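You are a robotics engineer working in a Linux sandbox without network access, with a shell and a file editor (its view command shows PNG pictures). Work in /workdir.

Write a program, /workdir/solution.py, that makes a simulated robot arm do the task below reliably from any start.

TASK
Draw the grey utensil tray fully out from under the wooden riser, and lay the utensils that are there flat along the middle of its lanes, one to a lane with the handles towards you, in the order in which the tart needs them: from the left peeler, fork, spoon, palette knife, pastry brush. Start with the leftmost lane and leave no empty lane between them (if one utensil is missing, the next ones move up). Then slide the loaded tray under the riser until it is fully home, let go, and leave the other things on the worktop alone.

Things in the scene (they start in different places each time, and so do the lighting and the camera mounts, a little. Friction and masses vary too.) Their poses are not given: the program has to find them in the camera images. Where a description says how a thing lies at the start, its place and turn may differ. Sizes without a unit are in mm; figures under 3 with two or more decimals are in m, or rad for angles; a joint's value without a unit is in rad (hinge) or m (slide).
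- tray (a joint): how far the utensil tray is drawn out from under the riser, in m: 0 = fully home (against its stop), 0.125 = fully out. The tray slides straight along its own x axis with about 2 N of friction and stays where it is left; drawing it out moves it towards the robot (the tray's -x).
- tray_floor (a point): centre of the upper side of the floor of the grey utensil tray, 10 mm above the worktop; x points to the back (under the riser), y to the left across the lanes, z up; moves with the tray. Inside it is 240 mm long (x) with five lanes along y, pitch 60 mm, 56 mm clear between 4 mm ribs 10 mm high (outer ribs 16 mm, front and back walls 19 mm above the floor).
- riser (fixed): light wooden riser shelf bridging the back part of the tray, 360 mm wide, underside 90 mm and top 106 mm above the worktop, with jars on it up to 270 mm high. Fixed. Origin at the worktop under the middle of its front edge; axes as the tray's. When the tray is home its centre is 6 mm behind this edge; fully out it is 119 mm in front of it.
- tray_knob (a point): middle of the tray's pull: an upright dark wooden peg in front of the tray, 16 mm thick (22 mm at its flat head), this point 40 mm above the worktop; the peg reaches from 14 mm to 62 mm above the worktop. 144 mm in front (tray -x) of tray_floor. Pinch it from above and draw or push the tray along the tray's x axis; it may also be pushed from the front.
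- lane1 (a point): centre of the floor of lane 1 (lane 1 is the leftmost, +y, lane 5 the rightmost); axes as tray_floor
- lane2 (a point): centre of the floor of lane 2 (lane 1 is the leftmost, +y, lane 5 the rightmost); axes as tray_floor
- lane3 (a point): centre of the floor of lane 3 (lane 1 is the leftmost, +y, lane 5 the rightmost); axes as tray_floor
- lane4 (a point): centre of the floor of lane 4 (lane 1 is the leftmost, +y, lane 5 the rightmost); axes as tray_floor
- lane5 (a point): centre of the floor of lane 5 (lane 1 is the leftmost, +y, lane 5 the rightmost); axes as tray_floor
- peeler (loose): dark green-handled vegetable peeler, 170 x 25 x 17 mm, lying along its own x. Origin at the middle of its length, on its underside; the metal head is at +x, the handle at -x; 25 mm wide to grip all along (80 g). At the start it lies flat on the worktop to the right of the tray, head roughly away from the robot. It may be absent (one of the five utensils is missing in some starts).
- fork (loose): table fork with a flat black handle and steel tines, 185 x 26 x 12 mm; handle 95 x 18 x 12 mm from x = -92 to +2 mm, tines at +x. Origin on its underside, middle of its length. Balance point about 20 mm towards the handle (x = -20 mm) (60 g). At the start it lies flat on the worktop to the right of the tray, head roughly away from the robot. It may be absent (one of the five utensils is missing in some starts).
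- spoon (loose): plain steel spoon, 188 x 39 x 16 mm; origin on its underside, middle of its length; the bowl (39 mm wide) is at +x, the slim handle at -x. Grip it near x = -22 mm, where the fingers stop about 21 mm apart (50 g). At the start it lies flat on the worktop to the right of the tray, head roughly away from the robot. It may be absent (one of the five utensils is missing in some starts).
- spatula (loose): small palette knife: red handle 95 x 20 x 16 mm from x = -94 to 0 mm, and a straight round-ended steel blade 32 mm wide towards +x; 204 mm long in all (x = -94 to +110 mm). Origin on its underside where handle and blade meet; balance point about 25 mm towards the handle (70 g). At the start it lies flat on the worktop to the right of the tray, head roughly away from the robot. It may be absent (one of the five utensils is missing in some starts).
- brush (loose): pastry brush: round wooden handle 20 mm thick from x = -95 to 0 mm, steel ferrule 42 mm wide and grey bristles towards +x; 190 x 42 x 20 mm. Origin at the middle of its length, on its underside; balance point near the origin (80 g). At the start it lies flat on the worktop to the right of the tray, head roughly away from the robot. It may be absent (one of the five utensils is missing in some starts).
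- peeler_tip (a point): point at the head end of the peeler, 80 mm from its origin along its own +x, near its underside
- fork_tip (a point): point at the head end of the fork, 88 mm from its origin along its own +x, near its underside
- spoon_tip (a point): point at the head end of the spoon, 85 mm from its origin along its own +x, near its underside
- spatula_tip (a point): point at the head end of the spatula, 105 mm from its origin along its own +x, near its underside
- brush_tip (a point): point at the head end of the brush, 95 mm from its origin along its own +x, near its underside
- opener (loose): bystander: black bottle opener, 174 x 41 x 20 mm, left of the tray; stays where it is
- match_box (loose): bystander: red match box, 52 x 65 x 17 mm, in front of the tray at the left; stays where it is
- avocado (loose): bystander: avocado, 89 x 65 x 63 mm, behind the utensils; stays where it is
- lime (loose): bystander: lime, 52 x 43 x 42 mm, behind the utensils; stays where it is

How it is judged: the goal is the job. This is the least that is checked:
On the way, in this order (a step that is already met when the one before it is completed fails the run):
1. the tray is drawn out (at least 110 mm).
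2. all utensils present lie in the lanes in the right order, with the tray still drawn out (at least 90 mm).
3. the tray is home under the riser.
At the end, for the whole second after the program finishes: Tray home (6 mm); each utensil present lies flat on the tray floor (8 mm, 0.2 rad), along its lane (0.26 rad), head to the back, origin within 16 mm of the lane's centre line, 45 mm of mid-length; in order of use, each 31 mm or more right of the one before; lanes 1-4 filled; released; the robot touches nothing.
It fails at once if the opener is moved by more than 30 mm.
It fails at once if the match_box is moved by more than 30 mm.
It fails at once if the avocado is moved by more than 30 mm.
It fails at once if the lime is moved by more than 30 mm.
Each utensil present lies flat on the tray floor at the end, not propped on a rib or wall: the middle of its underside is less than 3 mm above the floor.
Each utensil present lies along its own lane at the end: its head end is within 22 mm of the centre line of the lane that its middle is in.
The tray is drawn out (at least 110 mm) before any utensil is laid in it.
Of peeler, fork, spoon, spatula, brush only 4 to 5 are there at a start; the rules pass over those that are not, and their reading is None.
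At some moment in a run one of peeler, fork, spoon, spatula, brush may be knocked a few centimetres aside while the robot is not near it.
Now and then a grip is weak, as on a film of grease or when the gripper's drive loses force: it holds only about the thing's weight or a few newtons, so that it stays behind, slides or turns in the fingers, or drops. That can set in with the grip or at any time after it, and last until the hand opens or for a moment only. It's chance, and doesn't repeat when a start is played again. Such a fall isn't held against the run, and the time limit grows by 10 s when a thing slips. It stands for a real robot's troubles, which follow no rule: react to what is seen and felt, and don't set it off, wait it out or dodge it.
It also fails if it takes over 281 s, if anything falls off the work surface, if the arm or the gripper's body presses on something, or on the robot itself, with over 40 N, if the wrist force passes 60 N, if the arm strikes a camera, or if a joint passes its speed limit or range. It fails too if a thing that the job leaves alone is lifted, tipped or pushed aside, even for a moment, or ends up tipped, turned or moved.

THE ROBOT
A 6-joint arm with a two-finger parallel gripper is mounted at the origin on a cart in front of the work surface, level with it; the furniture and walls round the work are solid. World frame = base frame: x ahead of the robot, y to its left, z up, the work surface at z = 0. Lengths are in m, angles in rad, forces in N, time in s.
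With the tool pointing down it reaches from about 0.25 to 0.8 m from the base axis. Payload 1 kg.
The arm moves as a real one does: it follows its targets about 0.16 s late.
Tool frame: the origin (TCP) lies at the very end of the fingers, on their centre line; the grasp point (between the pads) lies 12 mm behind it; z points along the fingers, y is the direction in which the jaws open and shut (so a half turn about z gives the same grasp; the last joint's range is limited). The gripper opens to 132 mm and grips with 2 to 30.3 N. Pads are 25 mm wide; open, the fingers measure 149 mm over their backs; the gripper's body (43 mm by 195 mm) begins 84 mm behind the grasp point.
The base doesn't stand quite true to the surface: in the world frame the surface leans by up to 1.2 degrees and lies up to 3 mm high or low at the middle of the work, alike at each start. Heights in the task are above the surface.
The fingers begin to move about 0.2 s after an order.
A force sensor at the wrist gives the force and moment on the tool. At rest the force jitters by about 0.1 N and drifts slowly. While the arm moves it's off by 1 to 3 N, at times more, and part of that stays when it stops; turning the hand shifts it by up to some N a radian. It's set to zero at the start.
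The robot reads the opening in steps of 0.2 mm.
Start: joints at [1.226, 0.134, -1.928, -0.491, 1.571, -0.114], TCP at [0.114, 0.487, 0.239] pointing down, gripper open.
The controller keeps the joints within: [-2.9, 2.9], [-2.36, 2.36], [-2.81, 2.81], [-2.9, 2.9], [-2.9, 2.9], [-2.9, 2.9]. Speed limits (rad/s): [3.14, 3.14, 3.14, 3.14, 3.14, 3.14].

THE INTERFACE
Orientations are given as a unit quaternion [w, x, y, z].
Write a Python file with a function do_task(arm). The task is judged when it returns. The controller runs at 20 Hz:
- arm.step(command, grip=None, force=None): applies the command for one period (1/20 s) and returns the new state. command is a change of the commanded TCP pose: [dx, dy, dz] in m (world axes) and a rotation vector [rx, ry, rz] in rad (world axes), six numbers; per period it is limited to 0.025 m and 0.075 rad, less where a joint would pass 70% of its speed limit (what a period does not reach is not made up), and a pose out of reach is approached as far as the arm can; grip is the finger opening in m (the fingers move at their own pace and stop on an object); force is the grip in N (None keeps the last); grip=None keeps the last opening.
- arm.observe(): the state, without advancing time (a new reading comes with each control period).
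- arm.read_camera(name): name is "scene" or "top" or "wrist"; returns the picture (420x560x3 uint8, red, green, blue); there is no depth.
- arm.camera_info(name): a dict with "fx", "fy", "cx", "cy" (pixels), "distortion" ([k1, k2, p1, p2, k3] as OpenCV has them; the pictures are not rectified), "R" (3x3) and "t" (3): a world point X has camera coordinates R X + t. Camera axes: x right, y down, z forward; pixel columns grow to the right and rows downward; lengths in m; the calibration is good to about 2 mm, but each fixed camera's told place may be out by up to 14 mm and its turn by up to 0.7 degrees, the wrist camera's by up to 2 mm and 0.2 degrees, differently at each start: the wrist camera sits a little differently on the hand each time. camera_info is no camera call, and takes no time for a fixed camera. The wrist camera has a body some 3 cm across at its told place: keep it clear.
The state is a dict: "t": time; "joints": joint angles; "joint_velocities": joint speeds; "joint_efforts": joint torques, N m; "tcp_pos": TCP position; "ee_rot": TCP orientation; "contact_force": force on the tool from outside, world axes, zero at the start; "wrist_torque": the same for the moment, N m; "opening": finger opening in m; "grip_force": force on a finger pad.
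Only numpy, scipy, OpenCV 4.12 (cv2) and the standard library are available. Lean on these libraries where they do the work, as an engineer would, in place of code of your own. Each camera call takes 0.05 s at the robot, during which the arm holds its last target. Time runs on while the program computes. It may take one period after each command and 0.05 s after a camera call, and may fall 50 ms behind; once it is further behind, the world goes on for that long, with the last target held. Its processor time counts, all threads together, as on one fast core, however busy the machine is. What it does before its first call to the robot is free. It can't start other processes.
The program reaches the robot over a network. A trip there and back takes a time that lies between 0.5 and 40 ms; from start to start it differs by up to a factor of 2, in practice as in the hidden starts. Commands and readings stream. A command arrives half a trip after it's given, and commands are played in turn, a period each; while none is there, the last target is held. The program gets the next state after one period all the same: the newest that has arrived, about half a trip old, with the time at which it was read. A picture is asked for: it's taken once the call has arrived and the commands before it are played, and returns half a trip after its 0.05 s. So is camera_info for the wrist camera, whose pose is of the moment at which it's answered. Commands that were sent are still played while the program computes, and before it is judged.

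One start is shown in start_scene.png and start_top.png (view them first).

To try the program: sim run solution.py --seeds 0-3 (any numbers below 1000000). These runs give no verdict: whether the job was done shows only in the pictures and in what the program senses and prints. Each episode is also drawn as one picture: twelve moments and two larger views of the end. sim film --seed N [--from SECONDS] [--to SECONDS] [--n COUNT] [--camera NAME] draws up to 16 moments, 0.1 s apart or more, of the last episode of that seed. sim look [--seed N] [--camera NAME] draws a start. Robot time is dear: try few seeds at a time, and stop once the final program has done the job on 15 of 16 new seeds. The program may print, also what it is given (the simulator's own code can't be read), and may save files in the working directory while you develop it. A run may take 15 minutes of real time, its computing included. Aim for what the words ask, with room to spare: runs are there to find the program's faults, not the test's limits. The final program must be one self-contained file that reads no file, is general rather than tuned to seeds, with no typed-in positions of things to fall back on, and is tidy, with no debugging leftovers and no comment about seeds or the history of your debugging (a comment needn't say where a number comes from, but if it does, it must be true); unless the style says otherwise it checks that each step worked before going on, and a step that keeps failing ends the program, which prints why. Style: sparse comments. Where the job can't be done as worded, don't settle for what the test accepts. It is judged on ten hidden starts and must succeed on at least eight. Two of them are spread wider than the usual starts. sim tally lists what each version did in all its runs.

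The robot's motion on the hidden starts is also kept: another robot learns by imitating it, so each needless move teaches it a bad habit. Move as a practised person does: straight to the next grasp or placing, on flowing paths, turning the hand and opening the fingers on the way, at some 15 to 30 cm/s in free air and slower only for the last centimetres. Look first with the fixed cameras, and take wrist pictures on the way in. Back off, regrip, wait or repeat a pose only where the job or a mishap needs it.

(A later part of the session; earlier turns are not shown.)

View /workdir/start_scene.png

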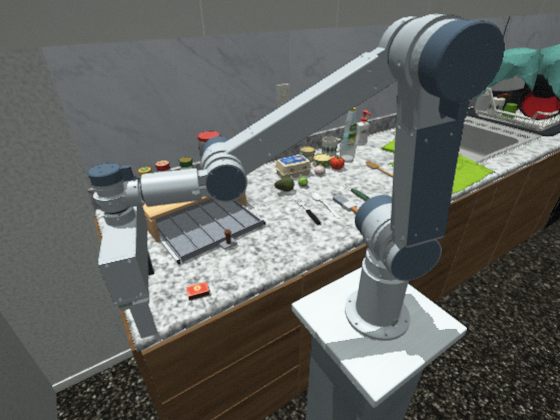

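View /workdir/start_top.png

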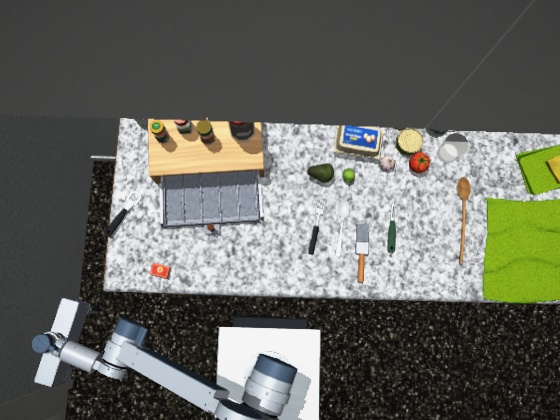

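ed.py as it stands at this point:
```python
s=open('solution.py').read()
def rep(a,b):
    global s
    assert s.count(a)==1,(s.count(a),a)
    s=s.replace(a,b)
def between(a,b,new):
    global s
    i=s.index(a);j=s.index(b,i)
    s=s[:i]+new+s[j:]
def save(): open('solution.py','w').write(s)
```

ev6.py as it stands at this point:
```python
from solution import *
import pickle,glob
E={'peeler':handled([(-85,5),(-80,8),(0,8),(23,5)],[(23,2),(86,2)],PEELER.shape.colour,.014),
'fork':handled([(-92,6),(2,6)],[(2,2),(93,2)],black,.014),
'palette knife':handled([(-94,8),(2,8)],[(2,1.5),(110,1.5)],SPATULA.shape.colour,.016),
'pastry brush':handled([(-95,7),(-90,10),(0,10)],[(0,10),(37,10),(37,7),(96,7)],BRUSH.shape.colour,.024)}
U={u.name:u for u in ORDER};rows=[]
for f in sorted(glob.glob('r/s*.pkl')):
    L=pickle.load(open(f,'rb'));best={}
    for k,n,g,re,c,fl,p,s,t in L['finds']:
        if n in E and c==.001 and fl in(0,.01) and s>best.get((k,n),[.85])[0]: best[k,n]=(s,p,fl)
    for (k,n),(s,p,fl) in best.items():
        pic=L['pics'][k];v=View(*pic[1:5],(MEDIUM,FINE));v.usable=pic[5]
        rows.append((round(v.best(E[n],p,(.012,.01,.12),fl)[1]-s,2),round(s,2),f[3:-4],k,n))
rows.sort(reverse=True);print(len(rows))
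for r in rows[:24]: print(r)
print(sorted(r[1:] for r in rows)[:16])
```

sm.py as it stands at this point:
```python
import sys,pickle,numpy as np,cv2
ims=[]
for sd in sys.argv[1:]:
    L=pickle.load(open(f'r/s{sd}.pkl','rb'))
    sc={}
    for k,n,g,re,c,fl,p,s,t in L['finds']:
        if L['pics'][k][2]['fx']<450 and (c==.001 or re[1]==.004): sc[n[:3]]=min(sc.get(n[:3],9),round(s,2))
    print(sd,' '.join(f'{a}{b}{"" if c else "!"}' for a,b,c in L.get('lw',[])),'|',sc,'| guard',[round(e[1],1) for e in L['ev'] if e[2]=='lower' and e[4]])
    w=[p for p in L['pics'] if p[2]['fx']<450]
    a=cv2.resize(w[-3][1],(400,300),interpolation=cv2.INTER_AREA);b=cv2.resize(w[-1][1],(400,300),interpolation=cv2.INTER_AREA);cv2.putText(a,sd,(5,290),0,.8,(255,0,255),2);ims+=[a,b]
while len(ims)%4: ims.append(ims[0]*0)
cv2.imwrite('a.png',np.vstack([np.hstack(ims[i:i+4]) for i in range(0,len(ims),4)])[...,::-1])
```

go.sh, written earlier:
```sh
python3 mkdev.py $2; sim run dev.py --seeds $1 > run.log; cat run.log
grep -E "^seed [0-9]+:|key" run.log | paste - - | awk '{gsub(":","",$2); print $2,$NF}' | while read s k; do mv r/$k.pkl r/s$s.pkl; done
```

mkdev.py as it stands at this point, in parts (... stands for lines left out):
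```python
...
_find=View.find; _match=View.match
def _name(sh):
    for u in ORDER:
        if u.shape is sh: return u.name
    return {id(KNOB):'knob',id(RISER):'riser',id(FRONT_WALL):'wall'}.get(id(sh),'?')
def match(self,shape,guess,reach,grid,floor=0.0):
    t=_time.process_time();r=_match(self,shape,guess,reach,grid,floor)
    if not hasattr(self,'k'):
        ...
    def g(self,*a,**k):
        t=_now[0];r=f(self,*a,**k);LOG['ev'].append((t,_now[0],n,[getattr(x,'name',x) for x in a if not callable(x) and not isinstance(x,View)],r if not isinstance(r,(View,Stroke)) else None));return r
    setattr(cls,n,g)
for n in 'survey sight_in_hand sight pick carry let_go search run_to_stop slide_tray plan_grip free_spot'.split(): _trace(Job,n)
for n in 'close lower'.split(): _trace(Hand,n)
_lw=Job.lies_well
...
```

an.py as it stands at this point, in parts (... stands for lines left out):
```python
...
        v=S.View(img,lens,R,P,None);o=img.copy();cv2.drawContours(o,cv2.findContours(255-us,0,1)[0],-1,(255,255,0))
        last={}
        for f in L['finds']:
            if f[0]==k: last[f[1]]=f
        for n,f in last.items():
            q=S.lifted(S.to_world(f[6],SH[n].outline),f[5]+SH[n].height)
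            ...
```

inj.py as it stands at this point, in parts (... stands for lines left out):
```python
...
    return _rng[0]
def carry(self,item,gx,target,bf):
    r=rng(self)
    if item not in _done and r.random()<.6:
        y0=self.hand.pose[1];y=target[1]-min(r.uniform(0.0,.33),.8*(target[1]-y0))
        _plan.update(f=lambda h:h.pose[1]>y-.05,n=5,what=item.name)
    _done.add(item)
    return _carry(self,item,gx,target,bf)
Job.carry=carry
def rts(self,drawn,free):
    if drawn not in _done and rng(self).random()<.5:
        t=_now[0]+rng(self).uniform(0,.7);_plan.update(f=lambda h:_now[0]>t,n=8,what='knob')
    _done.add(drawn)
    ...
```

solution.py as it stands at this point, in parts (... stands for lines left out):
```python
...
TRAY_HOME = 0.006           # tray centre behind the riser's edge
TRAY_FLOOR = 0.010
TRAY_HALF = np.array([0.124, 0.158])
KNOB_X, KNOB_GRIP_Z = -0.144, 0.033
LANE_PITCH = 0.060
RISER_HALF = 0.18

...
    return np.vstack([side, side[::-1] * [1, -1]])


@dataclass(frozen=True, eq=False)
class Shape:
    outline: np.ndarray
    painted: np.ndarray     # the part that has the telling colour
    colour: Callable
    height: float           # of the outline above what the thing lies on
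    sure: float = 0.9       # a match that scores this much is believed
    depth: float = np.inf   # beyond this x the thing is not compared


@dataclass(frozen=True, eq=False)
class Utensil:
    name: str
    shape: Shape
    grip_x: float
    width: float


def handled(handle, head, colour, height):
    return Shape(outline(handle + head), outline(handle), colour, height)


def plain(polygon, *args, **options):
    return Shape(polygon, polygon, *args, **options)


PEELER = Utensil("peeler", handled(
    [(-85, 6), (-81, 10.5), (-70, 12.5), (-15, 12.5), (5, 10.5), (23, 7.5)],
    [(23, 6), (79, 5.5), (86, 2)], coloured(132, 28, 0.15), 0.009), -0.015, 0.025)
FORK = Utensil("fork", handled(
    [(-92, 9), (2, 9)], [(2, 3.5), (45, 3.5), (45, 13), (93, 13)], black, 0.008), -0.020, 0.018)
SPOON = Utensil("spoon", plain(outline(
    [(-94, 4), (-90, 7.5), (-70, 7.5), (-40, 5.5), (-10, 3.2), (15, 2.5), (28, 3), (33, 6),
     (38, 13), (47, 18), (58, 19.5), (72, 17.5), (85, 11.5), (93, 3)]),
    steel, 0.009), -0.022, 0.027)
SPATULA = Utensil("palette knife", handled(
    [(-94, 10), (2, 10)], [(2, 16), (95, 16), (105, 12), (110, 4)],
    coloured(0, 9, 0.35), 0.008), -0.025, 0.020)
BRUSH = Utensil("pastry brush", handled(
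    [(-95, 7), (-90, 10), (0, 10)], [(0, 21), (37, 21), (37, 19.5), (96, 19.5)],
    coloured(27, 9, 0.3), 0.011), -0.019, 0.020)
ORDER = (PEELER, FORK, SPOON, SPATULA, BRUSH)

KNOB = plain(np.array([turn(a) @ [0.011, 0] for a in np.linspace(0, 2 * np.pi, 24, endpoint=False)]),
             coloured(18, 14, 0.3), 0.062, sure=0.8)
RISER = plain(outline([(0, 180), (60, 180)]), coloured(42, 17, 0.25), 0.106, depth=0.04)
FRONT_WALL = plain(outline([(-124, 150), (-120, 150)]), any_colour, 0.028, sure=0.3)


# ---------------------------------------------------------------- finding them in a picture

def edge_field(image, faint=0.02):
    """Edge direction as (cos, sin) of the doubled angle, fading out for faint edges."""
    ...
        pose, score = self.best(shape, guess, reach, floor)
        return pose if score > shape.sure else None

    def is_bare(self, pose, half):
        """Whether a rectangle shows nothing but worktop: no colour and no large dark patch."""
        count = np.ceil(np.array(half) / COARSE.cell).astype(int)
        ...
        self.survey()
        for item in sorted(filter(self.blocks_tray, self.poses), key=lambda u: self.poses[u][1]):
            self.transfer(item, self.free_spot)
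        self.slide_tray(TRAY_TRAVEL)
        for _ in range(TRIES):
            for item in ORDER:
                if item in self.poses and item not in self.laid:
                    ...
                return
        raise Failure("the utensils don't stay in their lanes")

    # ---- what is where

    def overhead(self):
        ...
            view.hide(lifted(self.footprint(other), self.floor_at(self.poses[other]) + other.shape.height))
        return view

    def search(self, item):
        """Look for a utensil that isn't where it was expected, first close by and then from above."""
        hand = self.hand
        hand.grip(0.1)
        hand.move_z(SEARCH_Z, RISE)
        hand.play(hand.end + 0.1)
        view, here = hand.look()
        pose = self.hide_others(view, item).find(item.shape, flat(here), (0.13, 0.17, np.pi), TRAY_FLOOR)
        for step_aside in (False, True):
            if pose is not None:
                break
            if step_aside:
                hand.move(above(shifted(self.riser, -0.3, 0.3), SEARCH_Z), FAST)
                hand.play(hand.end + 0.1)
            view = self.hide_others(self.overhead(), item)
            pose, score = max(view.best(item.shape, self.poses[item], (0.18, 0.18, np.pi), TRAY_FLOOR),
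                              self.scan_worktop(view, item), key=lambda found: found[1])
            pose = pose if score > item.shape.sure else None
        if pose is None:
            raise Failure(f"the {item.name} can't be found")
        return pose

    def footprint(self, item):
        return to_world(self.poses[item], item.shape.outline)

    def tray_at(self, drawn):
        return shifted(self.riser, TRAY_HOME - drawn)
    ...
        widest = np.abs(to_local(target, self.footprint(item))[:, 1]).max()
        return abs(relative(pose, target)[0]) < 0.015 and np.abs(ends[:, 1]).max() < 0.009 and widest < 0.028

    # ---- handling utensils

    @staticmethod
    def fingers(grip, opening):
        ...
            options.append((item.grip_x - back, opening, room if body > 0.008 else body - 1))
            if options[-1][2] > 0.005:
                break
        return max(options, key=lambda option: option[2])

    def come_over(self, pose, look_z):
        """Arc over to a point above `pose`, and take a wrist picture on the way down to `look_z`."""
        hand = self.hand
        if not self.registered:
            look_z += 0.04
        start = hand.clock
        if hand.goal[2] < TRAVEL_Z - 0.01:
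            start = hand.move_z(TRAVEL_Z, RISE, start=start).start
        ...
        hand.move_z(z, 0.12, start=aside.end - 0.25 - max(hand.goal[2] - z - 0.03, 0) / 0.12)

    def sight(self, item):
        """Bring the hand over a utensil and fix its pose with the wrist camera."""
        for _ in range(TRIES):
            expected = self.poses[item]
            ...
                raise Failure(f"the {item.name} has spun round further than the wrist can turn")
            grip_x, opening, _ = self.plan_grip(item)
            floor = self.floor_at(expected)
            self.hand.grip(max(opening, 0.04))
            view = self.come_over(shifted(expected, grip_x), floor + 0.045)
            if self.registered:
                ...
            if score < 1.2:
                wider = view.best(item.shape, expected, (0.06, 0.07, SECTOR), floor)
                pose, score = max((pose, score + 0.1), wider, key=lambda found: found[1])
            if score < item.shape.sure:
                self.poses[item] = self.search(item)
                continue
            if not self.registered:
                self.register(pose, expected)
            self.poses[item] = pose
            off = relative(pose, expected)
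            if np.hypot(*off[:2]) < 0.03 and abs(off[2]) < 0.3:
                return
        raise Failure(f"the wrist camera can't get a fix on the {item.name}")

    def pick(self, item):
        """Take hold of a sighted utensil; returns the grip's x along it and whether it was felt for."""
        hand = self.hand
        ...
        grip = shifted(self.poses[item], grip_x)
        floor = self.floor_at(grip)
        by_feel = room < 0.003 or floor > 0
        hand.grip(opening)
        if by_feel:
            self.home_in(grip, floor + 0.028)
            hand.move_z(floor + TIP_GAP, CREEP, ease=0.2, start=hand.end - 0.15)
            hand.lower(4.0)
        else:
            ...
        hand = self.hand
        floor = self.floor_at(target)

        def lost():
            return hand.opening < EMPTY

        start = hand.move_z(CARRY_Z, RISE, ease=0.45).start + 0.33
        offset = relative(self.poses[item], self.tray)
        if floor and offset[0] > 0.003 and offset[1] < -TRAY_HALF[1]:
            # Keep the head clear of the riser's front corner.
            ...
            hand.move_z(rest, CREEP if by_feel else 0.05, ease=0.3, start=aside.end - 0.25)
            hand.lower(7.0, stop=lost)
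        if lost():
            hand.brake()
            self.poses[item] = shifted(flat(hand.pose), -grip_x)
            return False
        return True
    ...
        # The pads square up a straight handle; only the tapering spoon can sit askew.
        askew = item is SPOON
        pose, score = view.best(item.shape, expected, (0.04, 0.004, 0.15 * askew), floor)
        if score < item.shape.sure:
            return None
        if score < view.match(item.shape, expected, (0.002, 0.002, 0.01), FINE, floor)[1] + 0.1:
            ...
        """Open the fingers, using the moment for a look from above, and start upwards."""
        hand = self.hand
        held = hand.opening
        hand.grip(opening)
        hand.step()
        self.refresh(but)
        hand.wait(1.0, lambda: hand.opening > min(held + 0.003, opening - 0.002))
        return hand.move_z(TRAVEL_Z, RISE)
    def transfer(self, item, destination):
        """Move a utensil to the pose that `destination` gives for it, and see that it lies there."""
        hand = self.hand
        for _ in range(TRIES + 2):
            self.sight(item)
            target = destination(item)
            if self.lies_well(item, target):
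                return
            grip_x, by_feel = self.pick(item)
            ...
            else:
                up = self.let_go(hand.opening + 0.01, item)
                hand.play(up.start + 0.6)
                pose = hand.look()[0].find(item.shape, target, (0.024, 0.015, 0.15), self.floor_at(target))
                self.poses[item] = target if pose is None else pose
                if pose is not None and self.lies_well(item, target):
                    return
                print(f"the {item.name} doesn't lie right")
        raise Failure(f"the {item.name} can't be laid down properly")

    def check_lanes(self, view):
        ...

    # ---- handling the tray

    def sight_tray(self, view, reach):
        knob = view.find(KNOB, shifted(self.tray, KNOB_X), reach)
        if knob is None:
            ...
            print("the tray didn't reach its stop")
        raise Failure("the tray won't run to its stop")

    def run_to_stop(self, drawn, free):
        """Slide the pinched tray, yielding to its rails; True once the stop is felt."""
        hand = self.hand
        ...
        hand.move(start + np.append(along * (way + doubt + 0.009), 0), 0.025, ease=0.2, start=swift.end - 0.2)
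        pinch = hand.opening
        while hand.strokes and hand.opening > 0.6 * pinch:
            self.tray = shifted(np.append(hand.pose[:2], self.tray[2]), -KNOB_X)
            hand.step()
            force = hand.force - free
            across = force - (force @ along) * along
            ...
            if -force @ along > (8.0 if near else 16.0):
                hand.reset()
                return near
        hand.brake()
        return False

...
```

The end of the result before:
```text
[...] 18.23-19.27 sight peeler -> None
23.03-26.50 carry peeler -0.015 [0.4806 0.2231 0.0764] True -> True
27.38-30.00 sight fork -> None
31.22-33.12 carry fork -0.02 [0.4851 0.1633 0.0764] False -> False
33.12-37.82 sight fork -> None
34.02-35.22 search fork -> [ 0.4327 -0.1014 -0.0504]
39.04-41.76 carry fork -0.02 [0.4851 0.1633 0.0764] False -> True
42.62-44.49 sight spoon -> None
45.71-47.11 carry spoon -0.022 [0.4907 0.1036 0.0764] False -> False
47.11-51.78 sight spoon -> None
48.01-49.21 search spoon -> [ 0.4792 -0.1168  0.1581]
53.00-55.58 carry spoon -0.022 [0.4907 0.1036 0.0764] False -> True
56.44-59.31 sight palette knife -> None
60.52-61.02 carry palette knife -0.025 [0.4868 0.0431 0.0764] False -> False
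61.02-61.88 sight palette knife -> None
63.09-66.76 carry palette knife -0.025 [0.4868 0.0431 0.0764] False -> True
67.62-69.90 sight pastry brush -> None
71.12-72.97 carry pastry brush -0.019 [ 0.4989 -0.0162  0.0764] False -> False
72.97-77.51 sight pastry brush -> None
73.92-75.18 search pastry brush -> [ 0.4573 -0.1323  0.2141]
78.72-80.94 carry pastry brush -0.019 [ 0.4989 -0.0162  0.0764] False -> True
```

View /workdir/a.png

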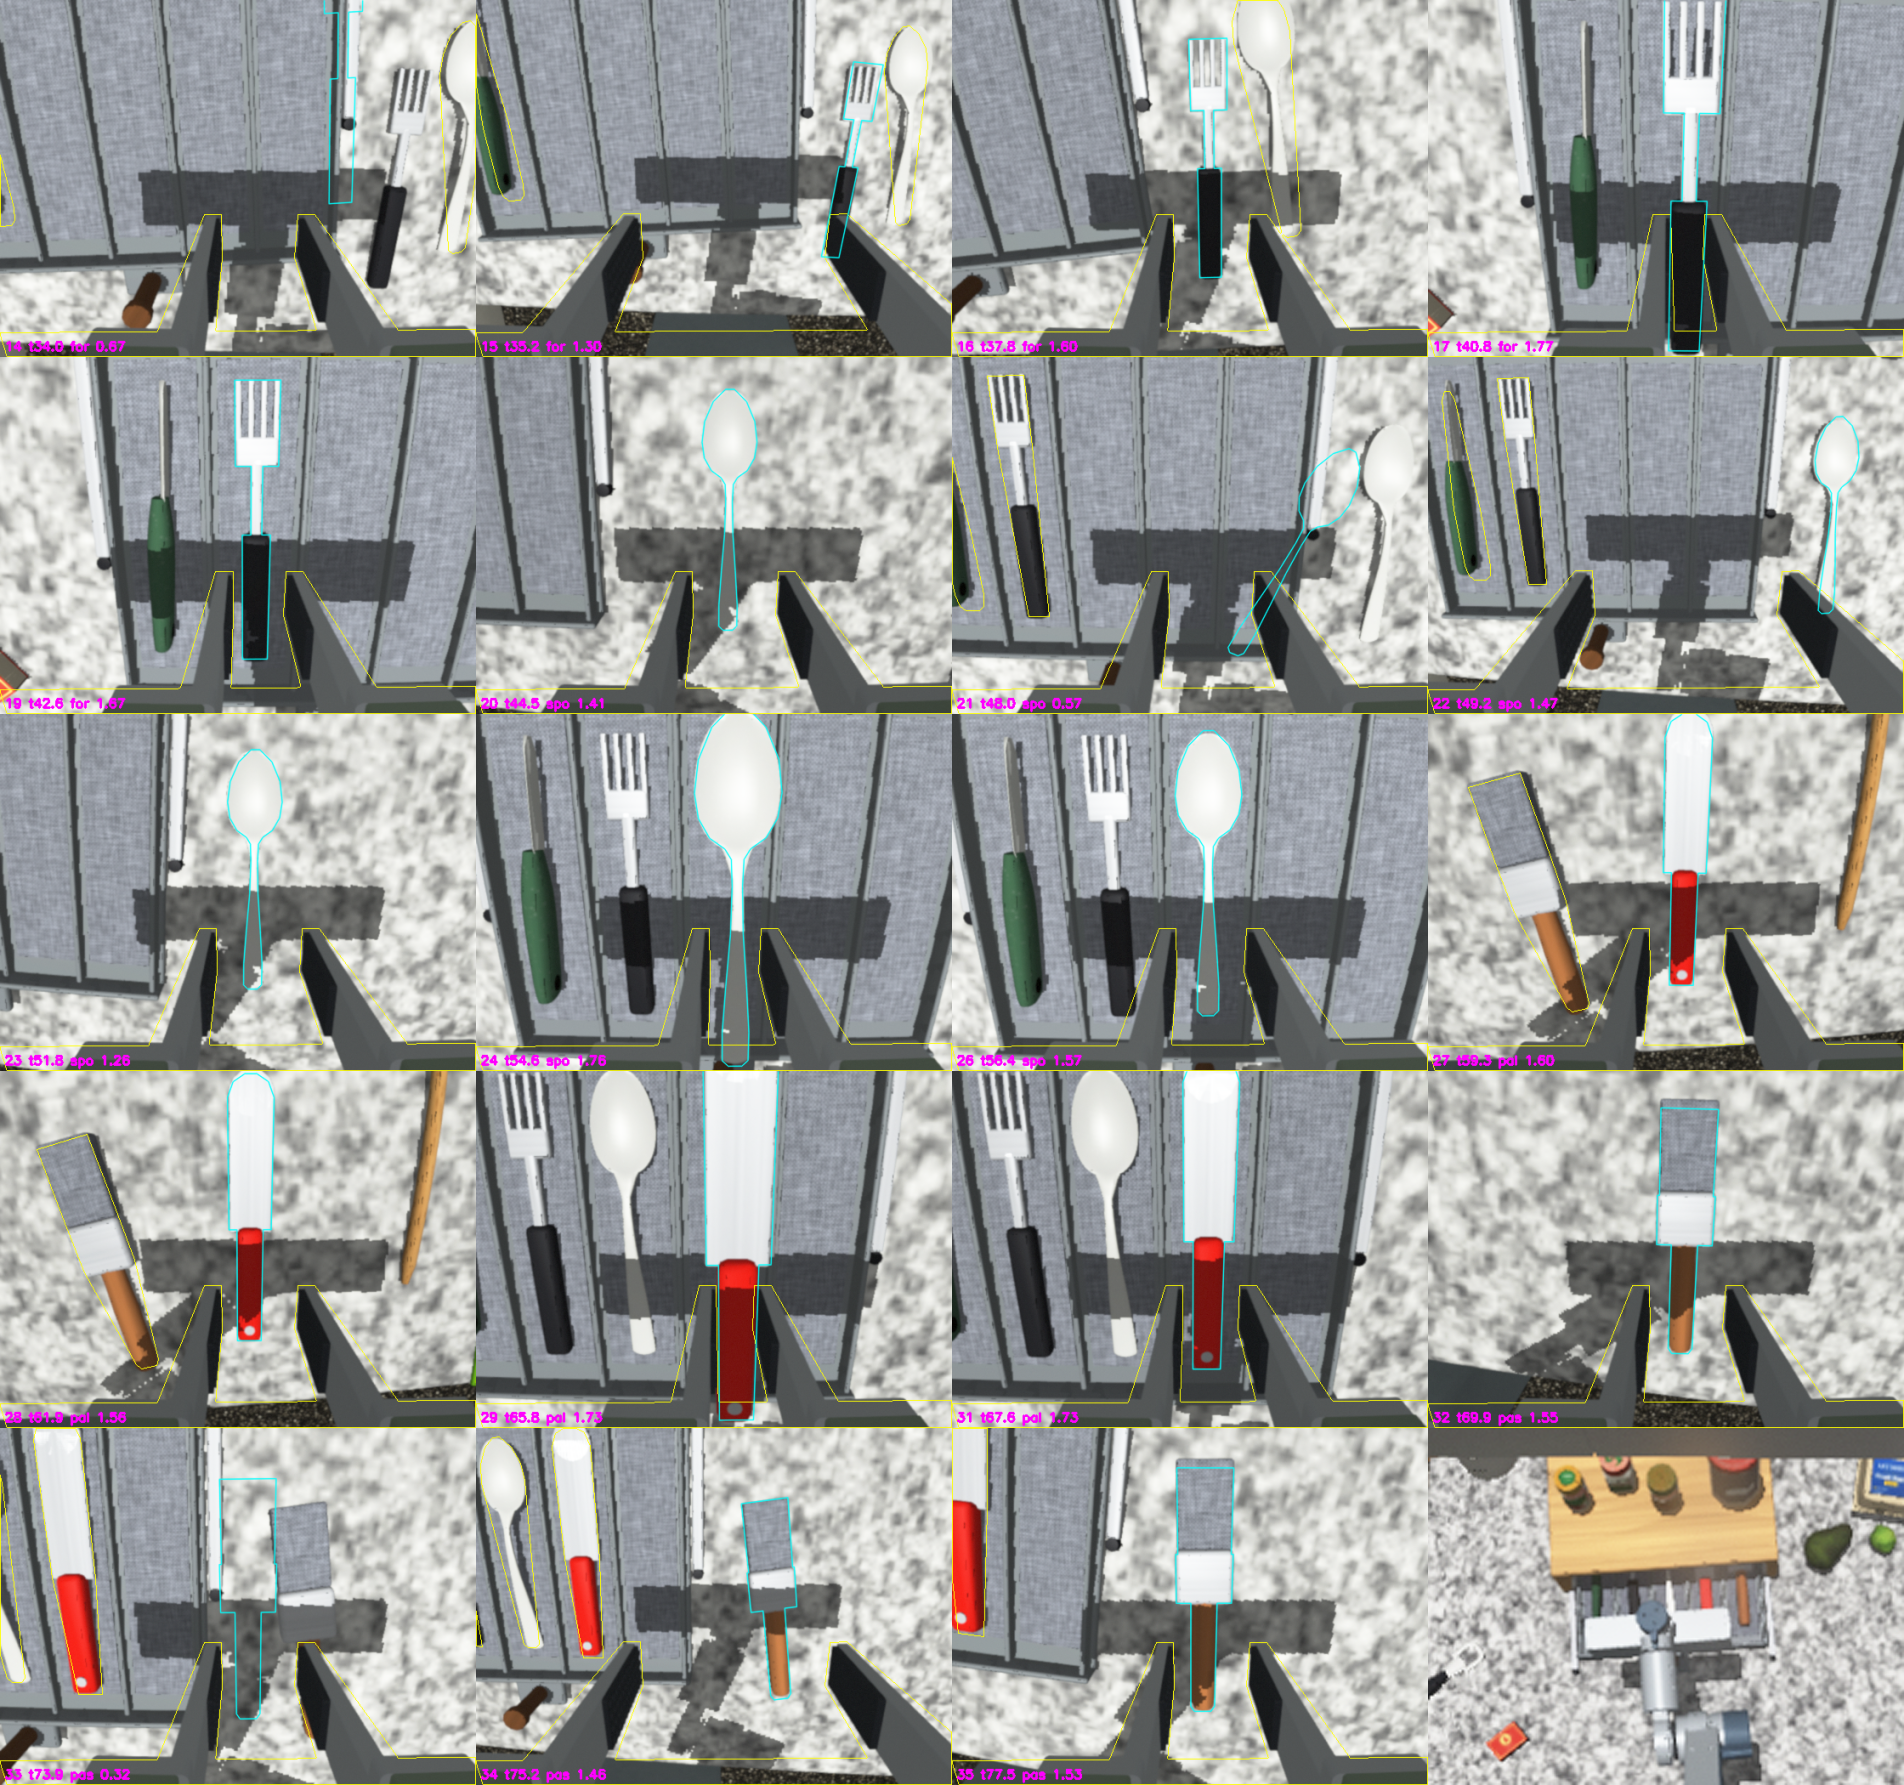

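```bash
cd /workdir; python3 - <<'E'
from ed import *
between('@dataclass(frozen=True, eq=False)\nclass Utensil','KNOB = plain','''@dataclass(frozen=True, eq=False)
class Utensil:
    name: str
    grip_x: float
    width: float            # between the fingers
    shape: Shape
    edgewise: Shape = None  # how it looks when it stands on its edge


def handled(handle, head, colour, height):
    return Shape(outline(handle + head), outline(handle), colour, height)


def plain(polygon, *args, **options):
    return Shape(polygon, polygon, *args, **options)


GREEN, RED, WOOD = coloured(132, 28, 0.15), coloured(0, 9, 0.35), coloured(27, 9, 0.3)
PEELER = Utensil(
    "peeler", -0.015, 0.025,
    handled([(-85, 6), (-81, 10.5), (-70, 12.5), (-15, 12.5), (5, 10.5), (23, 7.5)],
            [(23, 6), (79, 5.5), (86, 2)], GREEN, 0.009),
    handled([(-85, 5), (-80, 8), (0, 8), (23, 5)], [(23, 2), (86, 2)], GREEN, 0.014))
FORK = Utensil(
    "fork", -0.020, 0.018,
    handled([(-92, 9), (2, 9)], [(2, 3.5), (45, 3.5), (45, 13), (93, 13)], black, 0.008),
    handled([(-92, 6), (2, 6)], [(2, 2), (93, 2)], black, 0.014))
SPOON = Utensil(
    "spoon", -0.022, 0.027,
    plain(outline([(-94, 4), (-90, 7.5), (-70, 7.5), (-40, 5.5), (-10, 3.2), (15, 2.5), (28, 3), (33, 6),
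                   (38, 13), (47, 18), (58, 19.5), (72, 17.5), (85, 11.5), (93, 3)]), steel, 0.009))
SPATULA = Utensil(
    "palette knife", -0.025, 0.020,
    handled([(-94, 10), (2, 10)], [(2, 16), (95, 16), (105, 12), (110, 4)], RED, 0.008),
    handled([(-94, 8), (2, 8)], [(2, 1.5), (110, 1.5)], RED, 0.016))
BRUSH = Utensil(
    "pastry brush", -0.019, 0.020,
    handled([(-95, 7), (-90, 10), (0, 10)], [(0, 21), (37, 21), (37, 19.5), (96, 19.5)], WOOD, 0.011),
    handled([(-95, 7), (-90, 10), (0, 10)], [(0, 11), (37, 11), (37, 7.5), (96, 7.5)], WOOD, 0.022))
ORDER = (PEELER, FORK, SPOON, SPATULA, BRUSH)

''')
rep('''    def is_bare(''','''    def recognise(self, item, guess, reach, floor):
        """A utensil's (pose, score, whether it stands on its edge)."""
        pose, score = self.best(item.shape, guess, reach, floor)
        if item.edgewise and score < 1.5:
            edge_pose, edge_score = self.best(item.edgewise, pose, (0.015, 0.012, 0.12), floor)
            if edge_score > max(score - 0.08, 1.1):
                return edge_pose, edge_score, True
        return pose, score, False

    def is_bare(''')
between('        self.slide_tray(TRAY_TRAVEL)\n','    # ---- what is where','''        self.align_tray(self.come_over(self.knob(), KNOB_OPENING, KNOB_LOOK_Z))
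        self.slide_tray(TRAY_TRAVEL)
        for _ in range(TRIES):
            for item in ORDER:
                if item in self.poses and item not in self.laid:
                    self.transfer(item, self.lane_pose)
                    self.laid.add(item)
            if self.check_lanes(self.come_to_knob()):
                if self.check_lanes(self.slide_tray(0.0)):
                    return
                self.come_to_knob()
                self.slide_tray(TRAY_TRAVEL)
        raise Failure("the utensils don't stay in their lanes")

''')
rep("KNOB_X, KNOB_GRIP_Z = -0.144, 0.033\n","KNOB_X, KNOB_GRIP_Z, KNOB_LOOK_Z, KNOB_OPENING = -0.144, 0.033, 0.072, 0.042\n")
between('    def search(self','    def footprint','''    def search(self, item):
        """Look for a utensil that isn't where it was expected, first close by and then from above."""
        hand = self.hand
        hand.grip(0.13)
        hand.move_z(SEARCH_Z, RISE)
        hand.play()
        view, here = hand.look()
        self.hide_others(view, item)
        pose, score, _ = view.recognise(item, flat(here), (0.13, 0.17, SECTOR), TRAY_FLOOR)
        if score < 1.3:
            pose, score, _ = view.recognise(item, flat(here), (0.13, 0.17, np.pi), TRAY_FLOOR)
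        for step_aside in (False, True):
            if score > item.shape.sure + 0.1:
                break
            if step_aside:
                hand.move(above(shifted(self.riser, -0.25, 0.25), SEARCH_Z), FAST)
                hand.play(hand.end + 0.2)
            view = self.hide_others(self.overhead(), item)
            pose, score = max(view.recognise(item, self.poses[item], (0.18, 0.18, np.pi), TRAY_FLOOR)[:2],
                              self.scan_worktop(view, item), (pose, score), key=lambda found: found[1])
        if score < item.shape.sure:
            raise Failure(f"the {item.name} can't be found")
        return pose

''')
rep('''    def come_over(self, pose, look_z):''','''    def come_over(self, pose, opening, look_z):''')
rep('''        if not self.registered:
            look_z += 0.04
''','''        hand.grip(opening)
        if not self.registered:
            look_z += 0.04
''')
between('        """Bring the hand over a utensil and fix','        for _ in range(TRIES):','        """Bring the hand over a utensil and fix its pose with the wrist camera; True if it is on edge."""\n')
between('            self.hand.grip(max(opening, 0.04))','            if score < item.shape.sure:\n                self.poses[item] = self.search','''            view = self.come_over(shifted(expected, grip_x), max(opening, 0.04), floor + 0.045)
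            if self.registered:
                self.hide_others(view, item)
            pose, score, on_edge = view.recognise(item, expected, (0.018, 0.018, 0.12), floor)
            if score < 1.25:
                wider = view.recognise(item, expected, (0.06, 0.08, SECTOR), floor)
                if wider[1] > score + 0.05:
                    pose, score, on_edge = wider
''')
rep('''            if np.hypot(*off[:2]) < 0.03 and abs(off[2]) < 0.3:
                return
''','''            if np.hypot(*off[:2]) < (0.012 if on_edge else 0.035) and abs(off[2]) < 0.3:
                return on_edge
''')
rep('''    def pick(self, item):''','''    def tip_over(self, item):
        """Nudge a utensil off its edge: to the right, as a fall on the way left rolls it leftwards."""
        hand, pose = self.hand, self.poses[item]
        x, half = item.shape.outline.T
        widest = x[half == half.max()].mean()
        z = self.floor_at(pose) + max(1.4 * half.max(), 0.0195)
        hand.grip(0.0)
        self.home_in(shifted(pose, widest, 0.025), z + 0.016)
        hand.move_z(z, CREEP, ease=0.2, start=hand.end - 0.15)
        hand.lower(4.0)
        free = hand.force
        hand.move(above(shifted(pose, widest, -0.02), hand.goal[2]), 0.04)
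        if hand.play(hand.end + 0.1, lambda: np.linalg.norm(hand.force - free) > 6):
            hand.reset()
        hand.play(hand.move_z(TRAVEL_Z, RISE).slows)
        self.poses[item] = shifted(pose, 0.0, -half.max())

    def pick(self, item):''')
rep('''        def lost():
            return hand.opening < EMPTY
''','''        def lost():
            if hand.opening > EMPTY and hand.state["grip_force"] > 0.1:
                self.poses[item] = shifted(flat(hand.pose), -grip_x)
            return hand.opening < EMPTY
''')
rep('''            hand.brake()
            self.poses[item] = shifted(flat(hand.pose), -grip_x)
''','''            hand.brake()
''')
rep('''            self.sight(item)
            target = destination(item)
''','''            if self.sight(item):
                print(f"the {item.name} stands on its edge")
                self.tip_over(item)
                continue
            target = destination(item)
''')
between("                pose = hand.look()[0].find(item.shape, target",'                    return\n                print(f"the {item.name} doesn','''                self.poses[item], score, on_edge = hand.look()[0].recognise(
                    item, target, (0.024, 0.015, 0.15), self.floor_at(target))
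                if score > item.shape.sure and not on_edge and self.lies_well(item, target):
''')
rep("for _ in range(TRIES + 2):","for _ in range(2 * TRIES):")
rep('''        return max(options, key=lambda option: option[2])''','''        return max(options, key=lambda option: option[2] + 0.08 * option[0])''')
between('    def sight_tray(','    def run_to_stop','''    def knob(self):
        return shifted(self.tray, KNOB_X)

    def sight_knob(self, view, reach):
        knob = view.find(KNOB, self.knob(), reach)
        if knob is None:
            raise Failure("the wrist camera doesn't see the tray's knob")
        return knob

    def follow_tray(self, x, y=0.0):
        """Move the tray's pose along its own axes, and with it all that lies in it."""
        moved = shifted(self.tray, x, y)
        for item in self.laid:
            self.poses[item] = self.poses[item] + moved - self.tray
        self.tray = moved

    def align_tray(self, view):
        """Fix the poses of tray and riser from the first close look at knob and front wall."""
        knob = self.sight_knob(view, (0.045, 0.045, 0))
        self.register(knob, self.knob())
        drawn = TRAY_HOME - relative(self.tray, self.riser)[0]
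        wall, score = view.match(FRONT_WALL, self.tray, (0.004, 0, 0.04), FINE)
        if score > FRONT_WALL.sure:
            self.tray = shifted(np.append(knob[:2], wall[2]), -KNOB_X)
        self.riser = shifted(self.tray, drawn - TRAY_HOME)

    def come_to_knob(self):
        view = self.come_over(self.knob(), KNOB_OPENING, KNOB_LOOK_Z)
        self.follow_tray(relative(self.sight_knob(view, (0.06, 0.01, 0)), self.knob())[0])
        return view

    def slide_tray(self, drawn):
        """Pinch the sighted knob and run the tray against a stop; returns the picture that confirms it."""
        hand = self.hand
        for _ in range(TRIES):
            self.home_in(self.knob(), KNOB_GRIP_Z)
            hand.lower(7.0)
            free = hand.force
            stopped = hand.close() > EMPTY and self.run_to_stop(drawn, free)
            up = self.let_go(KNOB_OPENING)
            if stopped:
                hand.play(up.start + 0.5 if drawn else up.end + 0.15)
                view, _ = hand.look()
                x, y, _ = relative(self.sight_knob(view, (0.03, 0.01, 0)), self.knob())
                self.follow_tray(x)
                # Sideways the pinch is the truth; what the camera sees otherwise is its mount's error.
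                hand.lens_at[1] += np.clip(y, -0.003, 0.003)
                if abs(relative(self.tray, self.tray_at(drawn))[0]) < (0.012 if drawn else 0.004):
                    self.riser = shifted(self.tray, drawn - TRAY_HOME)
                    return view
            print("the tray didn't reach its stop")
            self.come_to_knob()
        raise Failure("the tray won't run to its stop")

''')
rep("            self.tray = shifted(np.append(hand.pose[:2], self.tray[2]), -KNOB_X)\n","            self.follow_tray(*to_local(self.knob(), hand.pose[:2]))\n")
rep("    # ---- handling utensils\n","    # ---- handling utensils\n")
save()
s=open('mkdev.py').read()
s=s.replace("        if u.shape is sh: return u.name\n","        if u.shape is sh: return u.name\n        if u.edgewise is sh: return 'E'+u.name\n").replace("'survey sight_in_hand","'survey tip_over sight_in_hand")
open('mkdev.py','w').write(s)
s=open('an.py').read()
s=s.replace("|{'knob'","|{'E'+u.name:u.edgewise for u in S.ORDER}|{'knob'")
s=s.replace("if f[0]==k: last[f[1]]=f","if f[0]==k and f[4]<=.002 and f[7]>last.get(f[1],[0]*8)[7]: last[f[1]]=f")
open('an.py','w').write(s)
s=open('inj.py').read()
s=s.replace("r.random()<.6:","r.random()<.6 and item is not SPOON:").replace("r.uniform(0.0,.33)","r.uniform(0.04,.2)").replace("rng(self).random()<.5","rng(self).random()<.15")
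open('inj.py','w').write(s)
E
sed -i 's/^E={.*/E={u.name:u.edgewise for u in ORDER if u.edgewise}/; /^.fork.:handled/d; /^.palette knife.:handled/d; /^.pastry brush.:handled/d' ev6.py; python3 ev6.py | head -14
bash go.sh 44-49 inj.py; python3 sm.py 44 45 46 47 48 49; sim tally | tail -2
```

View /workdir/a.png

```text
137
(0.6, 0.9, '41', 12, 'peeler')
(0.48, 1.07, '41', 9, 'peeler')
(0.23, 1.18, '43', 9, 'fork')
(0.21, 1.0, '42', 20, 'pastry brush')
(0.16, 1.17, '42', 21, 'pastry brush')
(0.12, 1.24, '42', 23, 'pastry brush')
(0.11, 1.42, '42', 24, 'pastry brush')
(0.04, 1.22, '43', 19, 'palette knife')
(0.01, 1.41, '42', 26, 'pastry brush')
(-0.14, 1.3, '41', 15, 'fork')
(-0.17, 1.37, '35', 11, 'fork')
(-0.18, 1.61, '36', 11, 'fork')
(-0.21, 1.6, '43', 10, 'fork')
seed 44: ran (56.14 s, 1.16 s of it while the program computed)
   {'wrist_N': 31.21, 'joint_speed': 0.29}
    INJ 30.9 palette knife [ 0.451 -0.046  0.081 -0.023]
    lost hold of the palette knife
seed 45: ran (63.44 s, 1.07 s of it while the program computed)
   {'wrist_N': 25.84, 'joint_speed': 0.28}
    INJ 11.9 peeler [0.492 0.085 0.083 0.025]
    lost hold of the peeler
    the peeler has left its lane
seed 46: ran (86.64 s, 1.67 s of it while the program computed)
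   {'wrist_N': 23.49, 'joint_speed': 0.25}
    INJ 13.1 peeler [0.448 0.19  0.083 0.018]
    lost hold of the peeler
    INJ 28.4 fork [0.439 0.196 0.082 0.022]
    lost hold of the fork
    INJ 50.0 palette knife [0.432 0.012 0.081 0.021]
    lost hold of the palette knife
    the palette knife has left its lane
    missed the palette knife
seed 47: ran (88.49 s, 1.57 s of it while the program computed)
   {'wrist_N': 23.52, 'joint_speed': 0.41}
    INJ 12.0 peeler [ 0.521  0.109  0.083 -0.057]
    lost hold of the peeler
    INJ 27.8 fork [ 0.51   0.051  0.083 -0.058]
    lost hold of the fork
    INJ 54.5 palette knife [ 0.494  0.022  0.084 -0.068]
    lost hold of the palette knife
    the palette knife stands on its edge
    INJ 72.5 pastry brush [ 0.425 -0.096  0.003  0.475]
    lost hold of the pastry brush
    INJ 81.8 knob [ 0.481  0.211  0.034 -0.099]
    the tray didn't reach its stop
seed 48: ran (81.5 s, 1.06 s of it while the program computed)
   {'wrist_N': 24.19, 'joint_speed': 0.27}
    INJ 13.2 peeler [0.454 0.031 0.083 0.063]
    lost hold of the peeler
    INJ 39.0 palette knife [ 0.452  0.011  0.082 -0.003]
    lost hold of the palette knife
    missed the palette knife
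    missed the palette knife
    missed the palette knife
    missed the palette knife
    missed the palette knife
    missed the palette knife
    missed the palette knife
    missed the palette knife
    missed the palette knife
    stopped: the palette knife can't be laid down properly
seed 49: ran (102.77 s, 2.87 s of it while the program computed)
   {'wrist_N': 22.25, 'joint_speed': 0.47}
    INJ 39.5 palette knife [ 0.409 -0.01   0.081 -0.109]
    lost hold of the palette knife
    INJ 53.1 pastry brush [ 0.42  -0.032  0.081 -0.102]
    lost hold of the pastry brush
    the pastry brush stands on its edge
    the pastry brush stands on its edge
    the pastry brush stands on its edge
    the pastry brush stands on its edge
    the pastry brush stands on its edge
    the pastry brush stands on its edge
    the pastry brush stands on its edge
    stopped: the pastry brush has spun round further than the wrist can turn
6 run
44 pee[-1, 0, -9] spo[0, 0, -1] pal[3, 0, 4] pas[-3, 0, 1] | {'kno': 1.52, 'wal': 0.83, 'pee': 1.69, 'spo': 1.31, 'pal': 0.45, 'Epa': 0.15, 'pas': 0.2} | guard [40.7]
45 pee[3, 1, -5] for[0, 0, -5] pal[-1, -1, -2] pas[-2, 0, -7] pee[-5, -14, 11]! pee[0, 1, -2] | {'kno': 1.45, 'wal': 0.87, 'pee': 0.48, 'Epe': 0.46, 'for': 1.57, 'pal': 1.65, 'pas': 1.42, 'Epa': 1.08} | guard [16.9, 20.7, 55.8]
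46 pee[3, 2, 0] for[10, 2, -181]! for[0, 0, -1] spo[0, 0, 0] pal[-1, 0, 6] pas[-3, 0, 0] pal[20, -11, 74]! pal[24, -11, 82]! pal[2, 2, -2] | {'kno': 1.5, 'wal': 0.85, 'pee': 0.17, 'Epe': 0.46, 'for': 0.29, 'Efo': 0.51, 'spo': 1.22, 'pal': 0.44, 'Epa': 1.09, 'pas': 1.48} | guard [18.2, 21.8, 32.7, 36.2, 53.9, 57.1, 70.7, 79.3]
47 pee[1, 1, -1] for[-1, 0, -2] spo[0, 0, -1] pal[-1, 0, 1] pas[-4, 0, -2] | {'kno': 1.46, 'wal': 0.82, 'pee': 0.31, 'Epe': 0.3, 'for': 0.36, 'Efo': 0.37, 'spo': 1.22, 'pal': 0.23, 'Epa': 0.48, 'pas': 1.46} | guard [17.1, 20.9, 65.2, 68.7]
48 pee[2, 0, 7] for[-1, 0, -2] pal[4, 12, -49]! pal[4, 12, -63]! pal[4, 12, -64]! pal[5, 12, -64]! pal[4, 12, -63]! pal[5, 12, -63]! pal[4, 12, -63]! pal[4, 12, -64]! pal[4, 12, -63]! | {'kno': 1.49, 'wal': 0.87, 'pee': 0.4, 'Epe': 0.4, 'for': 1.7, 'pal': 0.37, 'Epa': 0.46} | guard [22.8, 44.2, 66.4, 79.5]
49 pee[-2, 0, 1] for[0, 0, -2] spo[1, 0, 5] pal[-1, 0, 1] | {'kno': 1.18, 'wal': 0.85, 'pee': 1.7, 'for': 1.39, 'Efo': 1.1, 'spo': 1.3, 'pal': 0.28, 'Epa': 0.39, 'pas': 0.63} | guard [44.6, 48.1]
version 11, dev.py: 6 runs, on seeds 44-49; peak wrist force 31 N, highest fall 50 mm, largest shift of a thing to be left alone 0 mm
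The program as it stands hasn't run.
```

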